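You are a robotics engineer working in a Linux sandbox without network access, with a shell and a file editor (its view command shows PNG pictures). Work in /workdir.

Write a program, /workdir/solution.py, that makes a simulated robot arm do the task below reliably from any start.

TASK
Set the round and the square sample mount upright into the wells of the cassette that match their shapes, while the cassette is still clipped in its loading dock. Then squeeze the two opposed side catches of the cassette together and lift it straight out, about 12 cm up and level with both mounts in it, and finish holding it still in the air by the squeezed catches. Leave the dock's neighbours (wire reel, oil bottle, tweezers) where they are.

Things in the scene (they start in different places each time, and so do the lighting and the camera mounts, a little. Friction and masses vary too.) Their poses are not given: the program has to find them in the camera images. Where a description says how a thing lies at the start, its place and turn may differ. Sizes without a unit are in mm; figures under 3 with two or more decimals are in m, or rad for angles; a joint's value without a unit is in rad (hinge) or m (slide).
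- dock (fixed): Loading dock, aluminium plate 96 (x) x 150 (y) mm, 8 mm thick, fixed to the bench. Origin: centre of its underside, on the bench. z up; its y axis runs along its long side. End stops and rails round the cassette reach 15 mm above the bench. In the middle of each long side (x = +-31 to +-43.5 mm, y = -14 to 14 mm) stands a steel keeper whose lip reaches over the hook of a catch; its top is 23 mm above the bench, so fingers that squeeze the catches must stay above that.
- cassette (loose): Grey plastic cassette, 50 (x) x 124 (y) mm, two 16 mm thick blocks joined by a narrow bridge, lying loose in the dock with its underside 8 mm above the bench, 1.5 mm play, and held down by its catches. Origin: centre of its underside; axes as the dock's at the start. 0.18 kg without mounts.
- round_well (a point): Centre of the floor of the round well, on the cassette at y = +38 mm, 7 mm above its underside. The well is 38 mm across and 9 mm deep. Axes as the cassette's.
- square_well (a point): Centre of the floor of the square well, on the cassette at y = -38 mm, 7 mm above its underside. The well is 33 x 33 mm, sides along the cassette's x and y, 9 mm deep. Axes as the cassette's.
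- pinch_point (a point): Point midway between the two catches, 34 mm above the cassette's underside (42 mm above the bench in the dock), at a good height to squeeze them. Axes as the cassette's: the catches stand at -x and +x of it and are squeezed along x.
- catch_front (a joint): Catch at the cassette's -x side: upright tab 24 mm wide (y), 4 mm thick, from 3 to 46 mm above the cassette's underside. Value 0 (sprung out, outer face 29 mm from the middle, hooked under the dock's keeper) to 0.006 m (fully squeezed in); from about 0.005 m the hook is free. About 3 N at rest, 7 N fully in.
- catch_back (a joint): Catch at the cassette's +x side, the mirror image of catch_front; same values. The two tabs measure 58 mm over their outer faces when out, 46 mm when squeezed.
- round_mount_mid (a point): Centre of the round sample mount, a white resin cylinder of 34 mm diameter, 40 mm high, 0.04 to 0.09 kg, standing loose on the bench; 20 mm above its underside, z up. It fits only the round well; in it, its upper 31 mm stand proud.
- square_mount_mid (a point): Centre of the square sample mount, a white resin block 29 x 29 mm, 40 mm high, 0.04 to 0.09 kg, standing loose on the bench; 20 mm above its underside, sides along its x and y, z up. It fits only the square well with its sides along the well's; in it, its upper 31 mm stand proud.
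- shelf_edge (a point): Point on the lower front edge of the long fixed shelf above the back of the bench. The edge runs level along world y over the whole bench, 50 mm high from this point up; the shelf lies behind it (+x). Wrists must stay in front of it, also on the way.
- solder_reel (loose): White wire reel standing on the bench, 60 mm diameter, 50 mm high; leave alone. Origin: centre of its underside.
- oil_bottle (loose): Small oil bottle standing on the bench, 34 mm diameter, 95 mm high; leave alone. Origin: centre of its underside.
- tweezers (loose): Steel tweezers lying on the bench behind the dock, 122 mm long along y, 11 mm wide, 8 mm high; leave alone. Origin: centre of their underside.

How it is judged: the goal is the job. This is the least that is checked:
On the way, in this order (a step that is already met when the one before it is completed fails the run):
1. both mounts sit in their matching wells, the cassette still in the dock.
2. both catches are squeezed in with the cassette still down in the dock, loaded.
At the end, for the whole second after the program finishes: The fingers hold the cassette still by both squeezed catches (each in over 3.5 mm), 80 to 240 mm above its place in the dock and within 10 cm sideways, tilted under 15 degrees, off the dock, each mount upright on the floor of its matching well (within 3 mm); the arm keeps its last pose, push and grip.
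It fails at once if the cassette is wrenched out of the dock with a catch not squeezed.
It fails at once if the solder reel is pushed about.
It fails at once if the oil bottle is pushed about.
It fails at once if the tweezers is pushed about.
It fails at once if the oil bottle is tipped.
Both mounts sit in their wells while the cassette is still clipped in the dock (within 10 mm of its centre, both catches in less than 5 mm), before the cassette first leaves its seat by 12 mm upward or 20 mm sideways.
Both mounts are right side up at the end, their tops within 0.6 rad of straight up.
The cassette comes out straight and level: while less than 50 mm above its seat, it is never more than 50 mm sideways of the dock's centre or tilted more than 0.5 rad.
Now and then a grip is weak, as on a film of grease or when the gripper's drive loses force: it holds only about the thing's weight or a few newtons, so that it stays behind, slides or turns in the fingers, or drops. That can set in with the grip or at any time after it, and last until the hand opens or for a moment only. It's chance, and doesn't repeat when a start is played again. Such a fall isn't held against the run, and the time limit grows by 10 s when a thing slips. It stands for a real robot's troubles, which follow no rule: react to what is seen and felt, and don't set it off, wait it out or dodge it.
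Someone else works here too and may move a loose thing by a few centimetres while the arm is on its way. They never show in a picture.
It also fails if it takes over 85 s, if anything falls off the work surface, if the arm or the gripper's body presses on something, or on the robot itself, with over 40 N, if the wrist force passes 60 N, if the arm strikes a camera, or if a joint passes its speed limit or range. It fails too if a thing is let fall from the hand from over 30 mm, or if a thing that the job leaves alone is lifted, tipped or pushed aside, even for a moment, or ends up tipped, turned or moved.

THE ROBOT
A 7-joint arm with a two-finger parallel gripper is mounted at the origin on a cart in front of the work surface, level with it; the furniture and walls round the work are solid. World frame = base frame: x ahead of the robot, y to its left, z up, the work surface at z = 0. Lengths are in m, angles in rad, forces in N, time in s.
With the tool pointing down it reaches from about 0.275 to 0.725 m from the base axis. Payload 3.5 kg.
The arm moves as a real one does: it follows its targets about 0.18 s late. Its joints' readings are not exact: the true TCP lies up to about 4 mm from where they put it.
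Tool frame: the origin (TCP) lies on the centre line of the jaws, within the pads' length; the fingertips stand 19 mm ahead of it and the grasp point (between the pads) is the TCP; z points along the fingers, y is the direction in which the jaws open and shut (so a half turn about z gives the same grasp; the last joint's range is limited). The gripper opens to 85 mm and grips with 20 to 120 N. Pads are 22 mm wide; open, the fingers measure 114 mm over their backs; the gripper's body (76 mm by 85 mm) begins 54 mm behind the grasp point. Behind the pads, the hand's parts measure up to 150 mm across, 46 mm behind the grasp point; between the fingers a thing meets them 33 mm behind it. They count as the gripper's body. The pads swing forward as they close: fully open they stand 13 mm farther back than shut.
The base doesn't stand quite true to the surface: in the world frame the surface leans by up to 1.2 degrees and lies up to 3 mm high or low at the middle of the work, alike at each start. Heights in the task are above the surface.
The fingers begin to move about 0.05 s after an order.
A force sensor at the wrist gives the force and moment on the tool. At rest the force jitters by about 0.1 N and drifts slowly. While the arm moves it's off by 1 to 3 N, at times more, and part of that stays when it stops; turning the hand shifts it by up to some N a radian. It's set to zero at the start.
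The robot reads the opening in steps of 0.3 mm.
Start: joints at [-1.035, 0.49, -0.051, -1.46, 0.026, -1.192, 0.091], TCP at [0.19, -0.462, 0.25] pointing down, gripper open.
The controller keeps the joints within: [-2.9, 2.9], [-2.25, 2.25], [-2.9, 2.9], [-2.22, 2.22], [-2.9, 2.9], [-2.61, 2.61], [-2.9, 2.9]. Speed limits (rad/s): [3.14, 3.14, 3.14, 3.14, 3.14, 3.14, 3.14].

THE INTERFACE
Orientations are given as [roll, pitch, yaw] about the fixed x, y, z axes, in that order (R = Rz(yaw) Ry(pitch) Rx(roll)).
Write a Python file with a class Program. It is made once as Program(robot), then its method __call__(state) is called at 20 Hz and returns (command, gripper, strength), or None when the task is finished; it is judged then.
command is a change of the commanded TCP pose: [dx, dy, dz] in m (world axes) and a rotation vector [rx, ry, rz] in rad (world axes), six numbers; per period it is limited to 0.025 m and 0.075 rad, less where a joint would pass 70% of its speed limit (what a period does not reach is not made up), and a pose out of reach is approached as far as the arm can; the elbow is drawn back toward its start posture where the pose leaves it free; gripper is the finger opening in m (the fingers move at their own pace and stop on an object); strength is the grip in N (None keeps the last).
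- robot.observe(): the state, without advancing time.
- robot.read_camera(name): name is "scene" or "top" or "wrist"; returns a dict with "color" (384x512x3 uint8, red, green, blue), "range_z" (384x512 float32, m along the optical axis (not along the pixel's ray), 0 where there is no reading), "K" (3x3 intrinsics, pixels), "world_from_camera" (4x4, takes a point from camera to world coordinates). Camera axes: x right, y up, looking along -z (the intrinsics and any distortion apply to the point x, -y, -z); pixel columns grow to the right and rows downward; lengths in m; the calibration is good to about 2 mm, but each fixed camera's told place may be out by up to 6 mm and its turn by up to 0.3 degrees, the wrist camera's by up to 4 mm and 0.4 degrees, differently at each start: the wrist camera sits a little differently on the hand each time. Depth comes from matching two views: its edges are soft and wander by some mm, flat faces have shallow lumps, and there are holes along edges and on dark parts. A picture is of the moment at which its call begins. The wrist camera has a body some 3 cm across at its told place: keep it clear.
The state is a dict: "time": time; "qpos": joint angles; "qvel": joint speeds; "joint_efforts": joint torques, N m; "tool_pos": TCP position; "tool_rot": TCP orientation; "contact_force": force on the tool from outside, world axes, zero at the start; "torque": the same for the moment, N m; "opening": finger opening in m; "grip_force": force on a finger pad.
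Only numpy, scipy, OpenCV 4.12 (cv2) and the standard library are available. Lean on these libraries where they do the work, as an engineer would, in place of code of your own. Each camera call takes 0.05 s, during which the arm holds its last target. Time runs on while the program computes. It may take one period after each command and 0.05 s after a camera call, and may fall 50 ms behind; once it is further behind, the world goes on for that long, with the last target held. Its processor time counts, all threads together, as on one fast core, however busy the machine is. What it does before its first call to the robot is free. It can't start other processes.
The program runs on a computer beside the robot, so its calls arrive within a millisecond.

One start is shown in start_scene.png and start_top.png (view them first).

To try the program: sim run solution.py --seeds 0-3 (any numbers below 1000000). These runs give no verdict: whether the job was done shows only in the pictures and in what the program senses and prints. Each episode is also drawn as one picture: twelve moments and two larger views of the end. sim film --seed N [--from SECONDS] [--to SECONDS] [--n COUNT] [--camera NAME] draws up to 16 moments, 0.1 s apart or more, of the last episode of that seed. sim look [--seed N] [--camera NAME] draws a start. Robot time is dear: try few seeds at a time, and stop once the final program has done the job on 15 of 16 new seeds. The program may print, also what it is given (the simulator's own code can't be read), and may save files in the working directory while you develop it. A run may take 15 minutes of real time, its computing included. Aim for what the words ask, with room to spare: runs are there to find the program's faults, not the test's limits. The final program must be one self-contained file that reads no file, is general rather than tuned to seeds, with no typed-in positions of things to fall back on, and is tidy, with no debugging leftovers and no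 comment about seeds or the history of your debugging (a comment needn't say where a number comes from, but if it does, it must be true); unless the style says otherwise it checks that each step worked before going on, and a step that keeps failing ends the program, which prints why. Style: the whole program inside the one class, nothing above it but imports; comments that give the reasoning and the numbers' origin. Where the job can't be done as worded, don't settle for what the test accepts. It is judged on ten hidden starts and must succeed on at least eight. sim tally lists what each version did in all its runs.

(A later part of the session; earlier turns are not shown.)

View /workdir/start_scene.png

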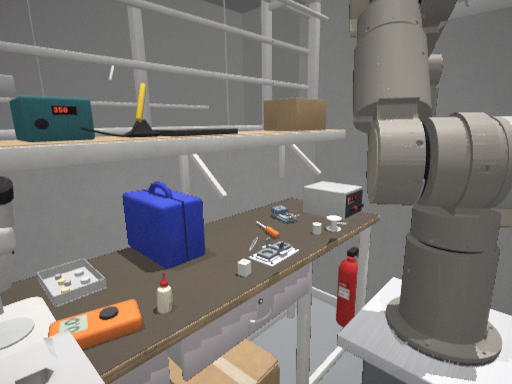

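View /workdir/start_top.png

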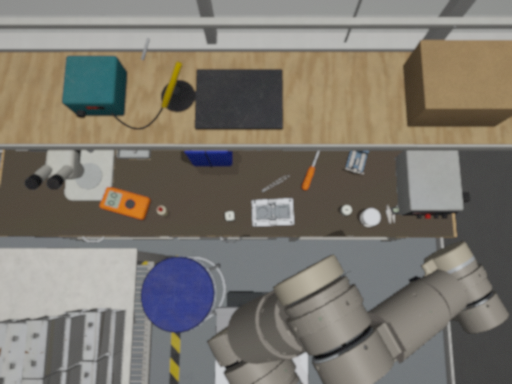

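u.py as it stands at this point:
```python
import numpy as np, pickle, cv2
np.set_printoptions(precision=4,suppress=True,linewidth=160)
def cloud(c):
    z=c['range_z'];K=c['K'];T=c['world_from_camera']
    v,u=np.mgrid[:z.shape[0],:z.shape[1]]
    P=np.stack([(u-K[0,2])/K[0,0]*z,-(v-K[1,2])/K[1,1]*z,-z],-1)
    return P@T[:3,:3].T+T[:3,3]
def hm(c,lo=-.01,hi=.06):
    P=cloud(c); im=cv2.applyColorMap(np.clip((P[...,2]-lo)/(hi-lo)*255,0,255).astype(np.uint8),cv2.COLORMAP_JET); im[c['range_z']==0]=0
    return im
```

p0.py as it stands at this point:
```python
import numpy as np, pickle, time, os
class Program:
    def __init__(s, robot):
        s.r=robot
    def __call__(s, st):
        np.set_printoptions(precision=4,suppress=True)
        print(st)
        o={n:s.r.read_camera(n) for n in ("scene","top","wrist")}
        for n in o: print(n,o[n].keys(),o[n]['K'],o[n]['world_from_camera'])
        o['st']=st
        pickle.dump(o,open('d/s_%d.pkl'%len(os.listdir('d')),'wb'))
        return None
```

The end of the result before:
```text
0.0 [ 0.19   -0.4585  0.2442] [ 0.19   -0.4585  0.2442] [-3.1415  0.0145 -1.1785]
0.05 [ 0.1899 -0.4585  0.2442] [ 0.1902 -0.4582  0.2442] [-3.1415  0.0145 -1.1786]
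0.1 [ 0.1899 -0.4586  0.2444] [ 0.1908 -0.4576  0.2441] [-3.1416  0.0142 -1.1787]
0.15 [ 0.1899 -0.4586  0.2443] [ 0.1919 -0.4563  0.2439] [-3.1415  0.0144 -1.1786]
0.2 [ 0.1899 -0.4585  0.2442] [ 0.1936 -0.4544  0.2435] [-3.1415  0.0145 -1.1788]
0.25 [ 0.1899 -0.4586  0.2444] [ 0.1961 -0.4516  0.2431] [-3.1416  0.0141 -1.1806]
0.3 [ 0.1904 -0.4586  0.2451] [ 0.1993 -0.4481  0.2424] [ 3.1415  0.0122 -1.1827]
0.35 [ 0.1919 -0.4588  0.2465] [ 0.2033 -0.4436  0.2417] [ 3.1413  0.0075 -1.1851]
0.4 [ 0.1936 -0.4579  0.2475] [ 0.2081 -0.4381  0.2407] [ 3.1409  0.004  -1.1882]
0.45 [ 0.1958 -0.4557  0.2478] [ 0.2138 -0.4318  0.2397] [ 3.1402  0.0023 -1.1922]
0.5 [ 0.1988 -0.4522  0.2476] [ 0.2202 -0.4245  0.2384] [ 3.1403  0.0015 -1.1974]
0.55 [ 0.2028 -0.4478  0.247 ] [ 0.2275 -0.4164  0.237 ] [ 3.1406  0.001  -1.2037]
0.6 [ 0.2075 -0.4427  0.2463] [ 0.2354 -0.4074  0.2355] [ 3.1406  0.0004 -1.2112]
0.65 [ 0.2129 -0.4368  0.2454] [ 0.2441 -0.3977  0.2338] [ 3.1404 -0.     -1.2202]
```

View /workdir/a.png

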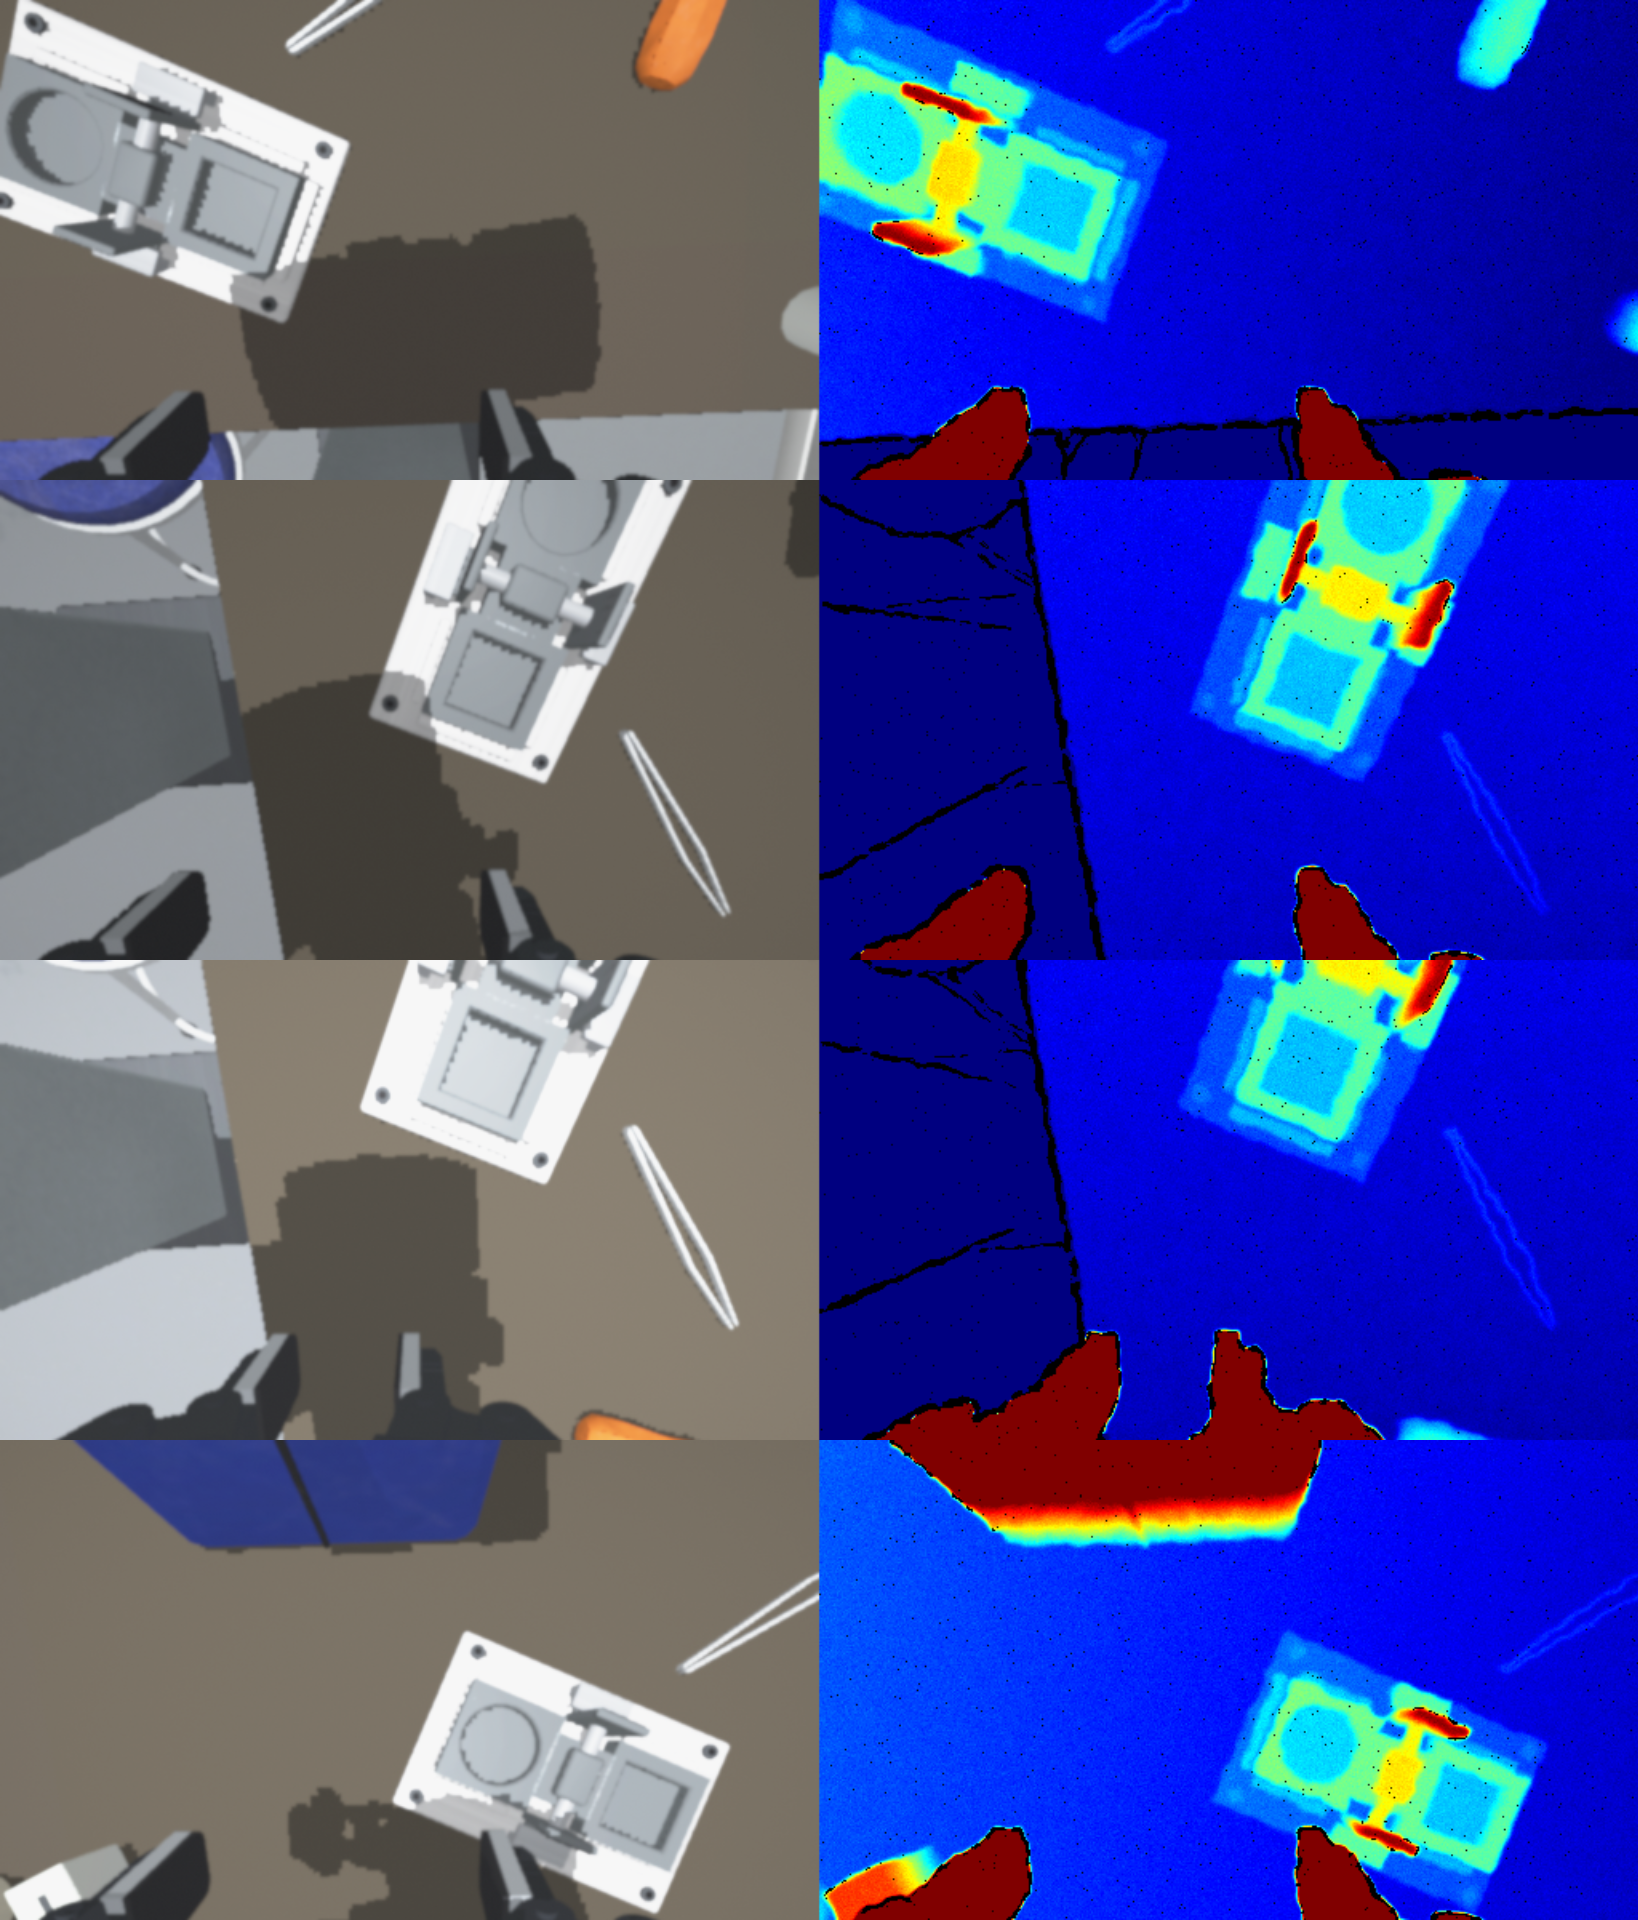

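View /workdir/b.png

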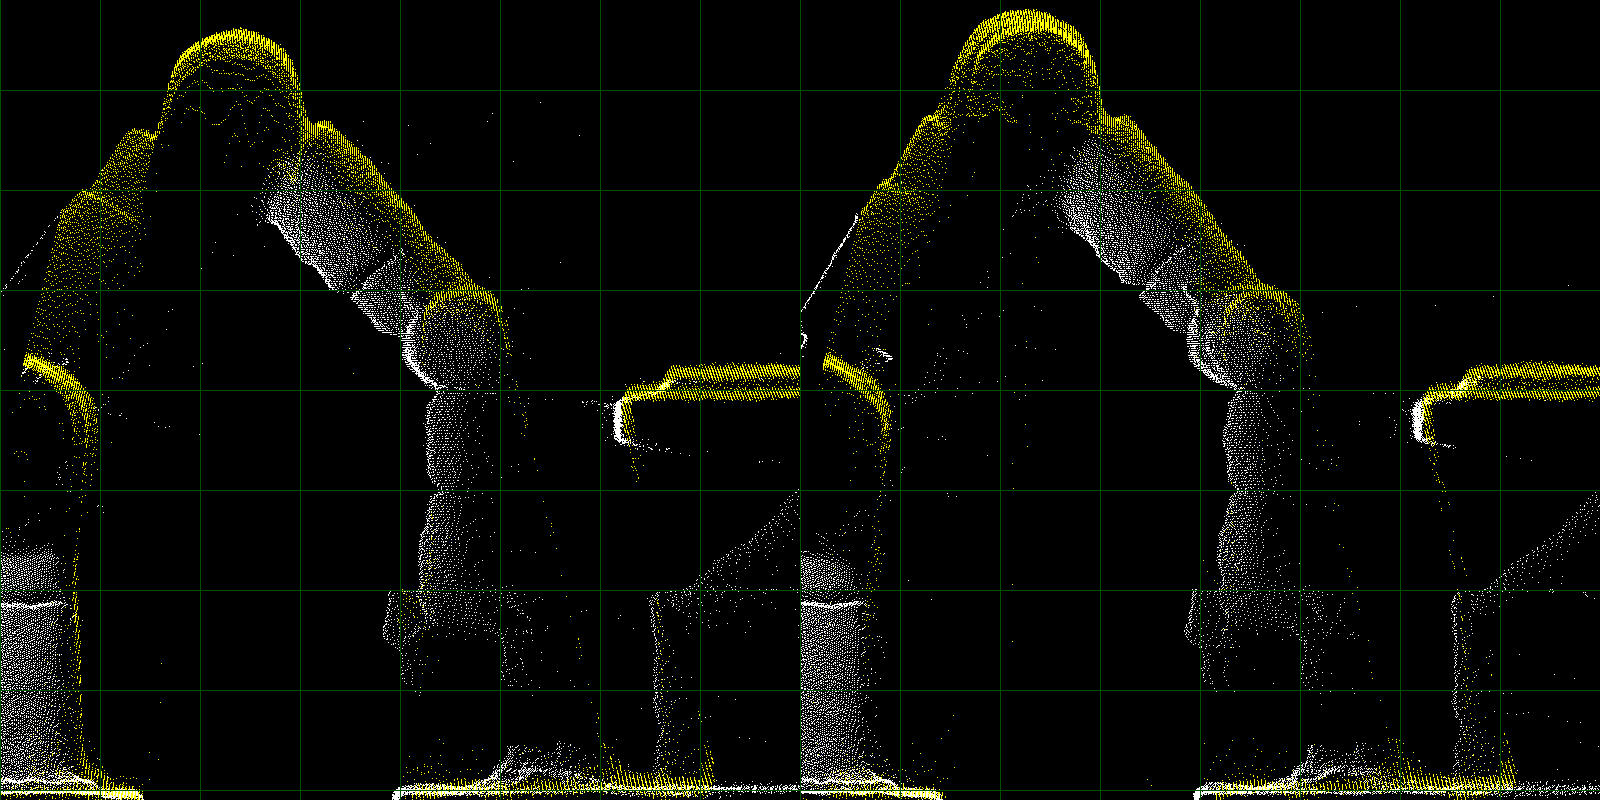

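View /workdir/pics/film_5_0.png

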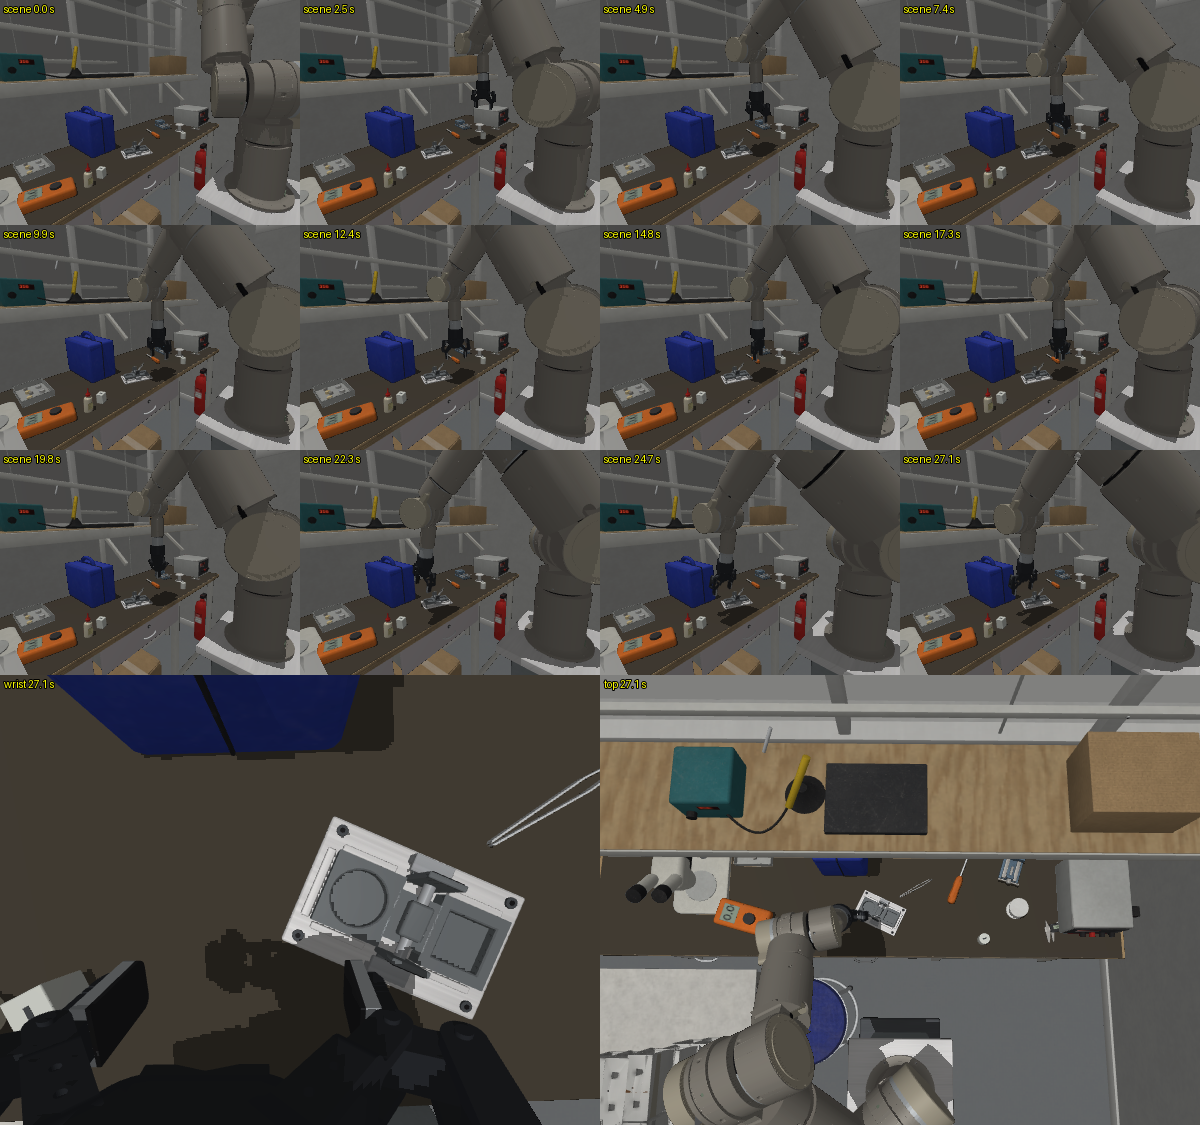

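```bash
cd /workdir; cat > kin.py <<'E'
from u import *
from scipy.spatial.transform import Rotation as R
from scipy.optimize import least_squares
log,sh=pickle.load(open('d/e1.pkl','rb'))
Q=np.array([l[0]['qpos'] for l in log]);Pp=np.array([l[0]['tool_pos'] for l in log]);Rr=R.from_euler('xyz',[l[0]['tool_rot'] for l in log])
ax=np.array([[0,0,1],[0,1,0],[0,0,1],[0,-1,0],[0,0,1],[0,-1,0],[0,0,1.]])
def frames(Q):
    r=R.identity(len(Q));o=[]
    for i in range(7):
        r=r*R.from_rotvec(Q[:,i:i+1]*ax[i]);o.append(r)
    return o
F=frames(Q)
d=(F[-1].inv()*Rr).as_rotvec();print(d.mean(0),d.std(0))
A=np.concatenate([np.tile(np.eye(3),(len(Q),1,1))]+[f.as_matrix() for f in F],2)
# columns: base z ; link1 x ; link2 x,y,z ; link3 x ; link4 x,y,z; link5 x; link6 x,y,z
cols=[2,3,6,7,8,9,12,13,14,15,18,19,20]
M=A.reshape(-1,24)[:,cols];c=np.linalg.lstsq(M,Pp.ravel(),rcond=None)[0];print(dict(zip(cols,c.round(4))),(M@c-Pp.ravel()).std())
im=np.zeros((900,1500,3),np.uint8)
for i,s in enumerate(sh):
    st=s['st'];f=frames(st['qpos'][None]);R6=f[5].as_matrix()[0]
    for n,col in (('scene',(255,255,255)),('top',(0,255,255))):
        P=cloud(s[n])[s[n]['range_z']>0];P=P[(P[:,0]<.605)&(P[:,2]>.08)]
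        L=(P-st['tool_pos'])@R6;L=L[(abs(L[:,:2]).max(1)<.24)&(L[:,2]>-.5)&(L[:,2]<0.02)]
        for p in L[::2]:
            im[int(550+p[2]*1000),int(250+p[0]*1000)]=col;im[int(550+p[2]*1000),int(750+p[1]*1000)]=col
            if -.42<p[2]<-.28: im[int(250+p[0]*1000),int(1250+p[1]*1000)]=col
for x in range(50,1500,50): cv2.line(im,(x,0),(x,999),(0,80,0)); cv2.line(im,(0,x),(1599,x),(0,80,0))
cv2.imwrite('a.png',im[:620])
E
python3 kin.py
```

View /workdir/a.png

```text
[0.     0.     3.1416] [0. 0. 0.]
{2: np.float64(0.3447), 3: np.float64(0.0), 6: np.float64(-0.0), 7: np.float64(0.1194), 8: np.float64(0.4167), 9: np.float64(0.0), 12: np.float64(-0.0), 13: np.float64(-0.0993), 14: np.float64(0.3311), 15: np.float64(0.0), 18: np.float64(-0.0), 19: np.float64(-0.0761), 20: np.float64(0.3421)} 1.8337604873239517e-16
```

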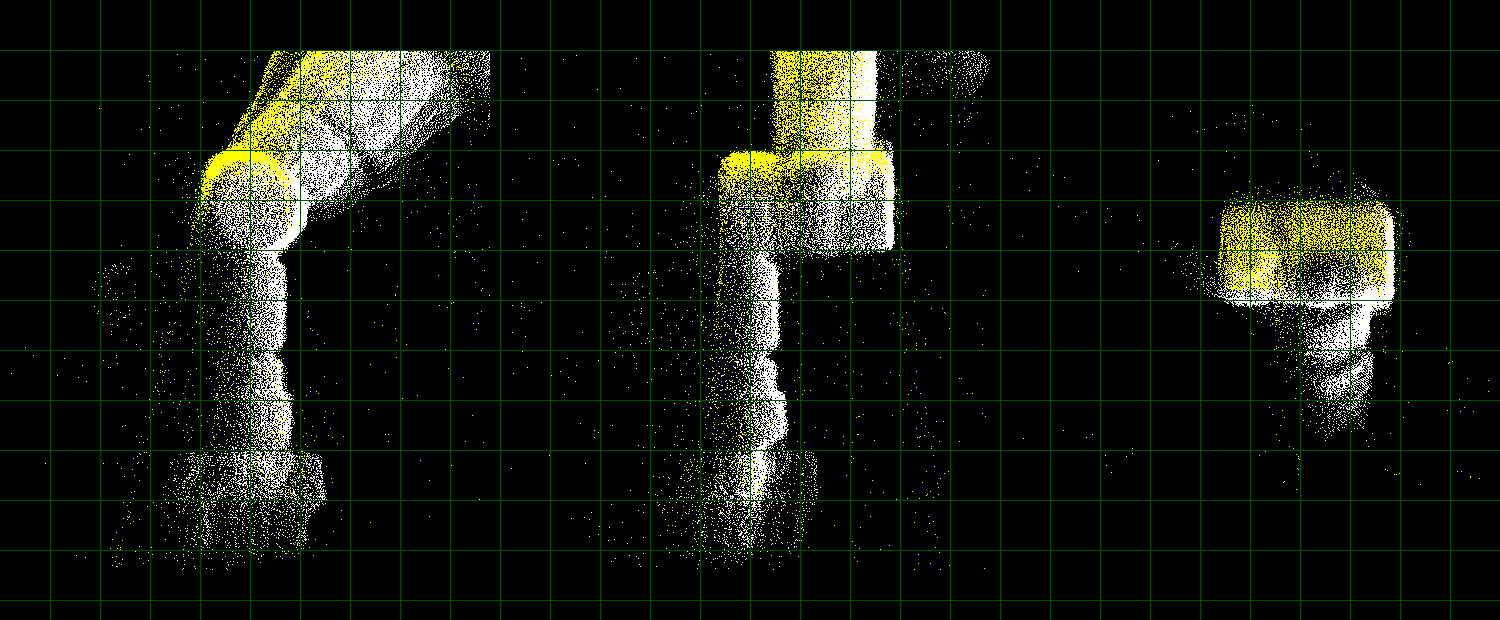

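```bash
cd /workdir; cat > p0.py <<'E'
import numpy as np, pickle, time, os
class Program:
    def __init__(s, robot):
        s.r=robot
    def __call__(s, st):
        o={n:s.r.read_camera(n) for n in ("scene","top")}
        o['st']=st
        n=int(o['top']['world_from_camera'][0,3]*1e7)%100000
        print(n)
        pickle.dump(o,open('d/s_%d.pkl'%n,'wb'))
        return None
E
sim run p0.py --seeds 4-23 | grep -v -e peaks -e printed | paste - - ; python3 -c "
from u import *
import glob
t=[]
for f in sorted(glob.glob('d/s_*.pkl')):
    c=pickle.load(open(f,'rb'))['top']
    # ortho at z=0.03, 1.5mm/px
    Y,X=np.meshgrid(.55-np.arange(550)*.002,.7-np.arange(160)*.002)
    P=np.stack([X,Y,0*X+.035],-1);T=c['world_from_camera'];L=(P-T[:3,3])@T[:3,:3];K=c['K']
    u=K[0,2]+K[0,0]*L[...,0]/-L[...,2];v=K[1,2]-K[0,0]*L[...,1]/-L[...,2]
    im=cv2.remap(c['color'][...,::-1].copy(),u.astype('f4'),v.astype('f4'),cv2.INTER_CUBIC)
    for r in (50,100):im[r,::6]=(0,255,0)
    im[::6,275]=(0,255,0)
    cv2.putText(im,f[4:-4],(2,155),0,.5,(0,255,255));t.append(im)
cv2.imwrite('a.png',np.vstack([np.hstack(t[i:i+3]) for i in range(0,24,3)]))
"
```

View /workdir/a.png

```text
seed 4: ran (1.4 s)	    82049
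seed 5: ran (1.4 s)	    23461
seed 6: ran (1.4 s)	    1190
seed 7: ran (1.4 s)	    73328
seed 8: ran (1.4 s)	    12930
seed 9: ran (1.4 s)	    99736
seed 10: ran (1.4 s)	    49227
seed 11: ran (1.4 s)	    35308
seed 12: ran (1.4 s)	    69090
seed 13: ran (1.4 s)	    62912
seed 14: ran (1.4 s)	    23585
seed 15: ran (1.4 s)	    61292
seed 16: ran (1.4 s)	    97803
seed 17: ran (1.4 s)	    33017
seed 18: ran (1.4 s)	    68934
seed 19: ran (1.4 s)	    73750
seed 20: ran (1.4 s)	    23956
seed 21: ran (1.4 s)	    48579
seed 22: ran (1.4 s)	    82527
seed 23: ran (1.4 s)	    92331
20 run
```

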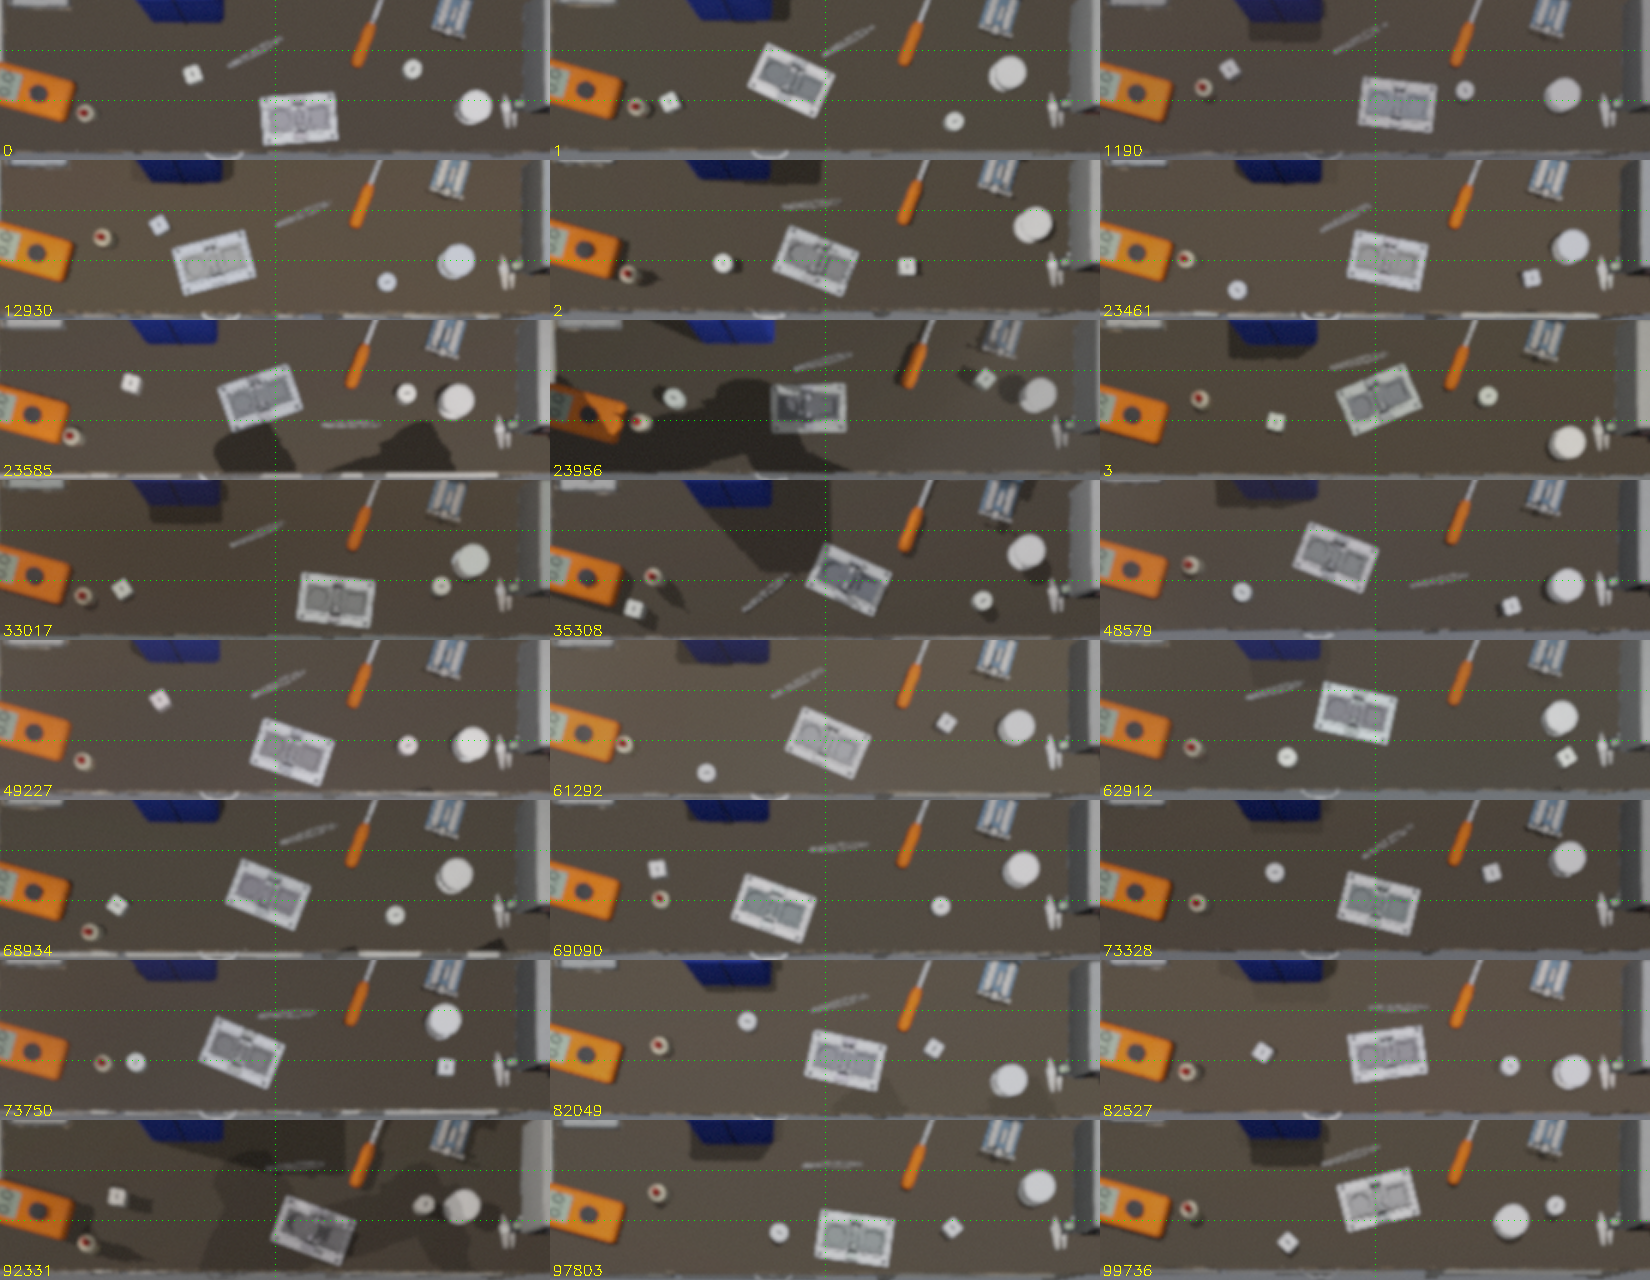

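```bash
cd /workdir; cat > t1.py <<'E'
from u import *
from scipy.spatial.transform import Rotation as R
from scipy.optimize import least_squares
log,sh=pickle.load(open('d/e1.pkl','rb'))
def box(p,h):
    d=abs(p)-h;return np.linalg.norm(np.maximum(d,0),axis=-1)+np.minimum(d.max(-1),0)
def sec(p):
    b=np.minimum(box(p-[0,.038],[.025,.024]),box(p+[0,.038],[.025,.024]))
    return np.maximum(b,-np.minimum(np.linalg.norm(p-[0,.038],axis=-1)-.019,box(p+[0,.038],[.0165,.0165])))
ims=[]
for i,s in enumerate(sh):
    c=s['wrist'];P=cloud(c);ok=c['range_z']>0;C=c['world_from_camera'][:3,3]
    q=P[ok&(abs(P[...,2])<.012)&(P[...,0]>.41)][::7]
    for k in range(6):
        A=np.c_[q[:,0]-.52,q[:,1],np.ones(len(q))];co=np.linalg.lstsq(A,q[:,2],rcond=None)[0];r=q[:,2]-A@co;q=q[abs(r)<2.2*r.std()]
    H=P[...,2]-(co[0]*(P[...,0]-.52)+co[1]*P[...,1]+co[2]);H[~ok]=np.nan
    if i==0: continue
    L=.0195;pts=[]
    for a,b,pa,pb in ((H[:,1:],H[:,:-1],P[:,1:],P[:,:-1]),(H[1:],H[:-1],P[1:],P[:-1])):
        m=((a-L)*(b-L)<0);t=((L-a[m])/(b[m]-a[m]))[:,None];pts.append(pa[m]*(1-t)+pb[m]*t)
    p=np.vstack(pts);p2=p+(C-p)*(.0045/(C[2]-p[:,2:]))
    x=np.array([.54,.068,-.42])
    def loc(p,x): c_,s_=np.cos(x[2]),np.sin(x[2]);return (p[:,:2]-x[:2])@np.array([[c_,-s_],[s_,c_]])
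    for sc in (.003,.0015,.0007):
        l=loc(p,x);m=(abs(l[:,0])<.031)&(abs(l[:,1])<.068)&(abs(l[:,1])>.018)
        r=least_squares(lambda x:np.minimum(sec(loc(p[m],x)),sec(loc(p2[m],x))),x,loss='cauchy',f_scale=sc);x=r.x
    l=loc(P.reshape(-1,3),x);h=H.ravel();top=(sec(l)<-.003)&(abs(l[:,1])>.02)
    print(i,co,x,m.sum(),np.median(abs(r.fun)).round(5),np.nanmedian(h[top]).round(4))
    if i in(1,5,6,8,9,10):
        im=np.zeros((680,480,3),np.uint8);k=(abs(l[:,0])<.058)&(abs(l[:,1])<.083)&np.isfinite(h)
        col=cv2.applyColorMap(np.clip(h[k]/.056*255,0,255).astype(np.uint8)[:,None],cv2.COLORMAP_JET)[:,0]
        for j in np.argsort(h[k]): cv2.circle(im,(int(240+l[k][j,0]*4000),int(340-l[k][j,1]*4000)),2,col[j].tolist(),-1) if 0 else 0
        lk=l[k]
        for j in np.argsort(h[k]): cv2.circle(im,(int(240+lk[j,0]*4000),int(340-lk[j,1]*4000)),2,col[j].tolist(),-1)
        g=np.stack(np.meshgrid((np.arange(480)-240)/4000,(340-np.arange(680))/4000),-1);im[abs(sec(g))<.00015]=0
        ims.append(im)
cv2.imwrite('a.png',np.vstack([np.hstack(ims[:3]),np.hstack(ims[3:])]))
ims=[]
for i in (1,7,8):
    s=sh[i];st=s['st'];c=s['wrist'];L=(cloud(c)[c['range_z']>0]-st['tool_pos'])@R.from_euler('xyz',st['tool_rot']).as_matrix()
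    L=L[(abs(L).max(1)<.079)&(L[:,2]<.03)];im=np.zeros((640,1280,3),np.uint8)
    for p in L:
        im[int(400+p[2]*4000),int(320+p[1]*4000)]=255;im[int(400+p[2]*4000),int(960+p[0]*4000)]=255
    for x in range(0,1280,40): im[::3,x]=(0,160,0);im[x%640,::3]=(0,160,0)
    ims.append(im[100:520])
cv2.imwrite('b.png',np.vstack(ims))
E
python3 t1.py
```

View /workdir/a.png

View /workdir/b.png

```text
1 [0.0098 0.0157 0.0014] [ 0.5369  0.0701 -0.4434] 663 0.00121 0.0217
2 [0.0099 0.016  0.0014] [ 0.5372  0.0704 -0.4354] 555 0.00096 0.022
3 [0.0097 0.0166 0.0013] [ 0.5354  0.0719 -0.3976] 390 0.00097 0.0219
4 [0.0102 0.0155 0.0015] [ 0.5367  0.0703 -0.4408] 744 0.001 0.0228
5 [0.0027 0.0207 0.001 ] [ 0.5361  0.0677 -0.434 ] 1075 0.00075 0.022
6 [-0.0017  0.0138  0.0005] [ 0.5378  0.0674 -0.4364] 866 0.00083 0.0219
7 [-0.0021  0.0139  0.0004] [ 0.5388  0.0673 -0.454 ] 600 0.00068 0.022
8 [-0.0019  0.0133  0.0006] [ 0.5376  0.0668 -0.4375] 883 0.00088 0.0219
9 [-0.0002  0.0121  0.0022] [ 0.5386  0.0665 -0.428 ] 539 0.00094 0.022
10 [0.0041 0.0186 0.0006] [ 0.5364  0.0682 -0.437 ] 974 0.00085 0.0219
```

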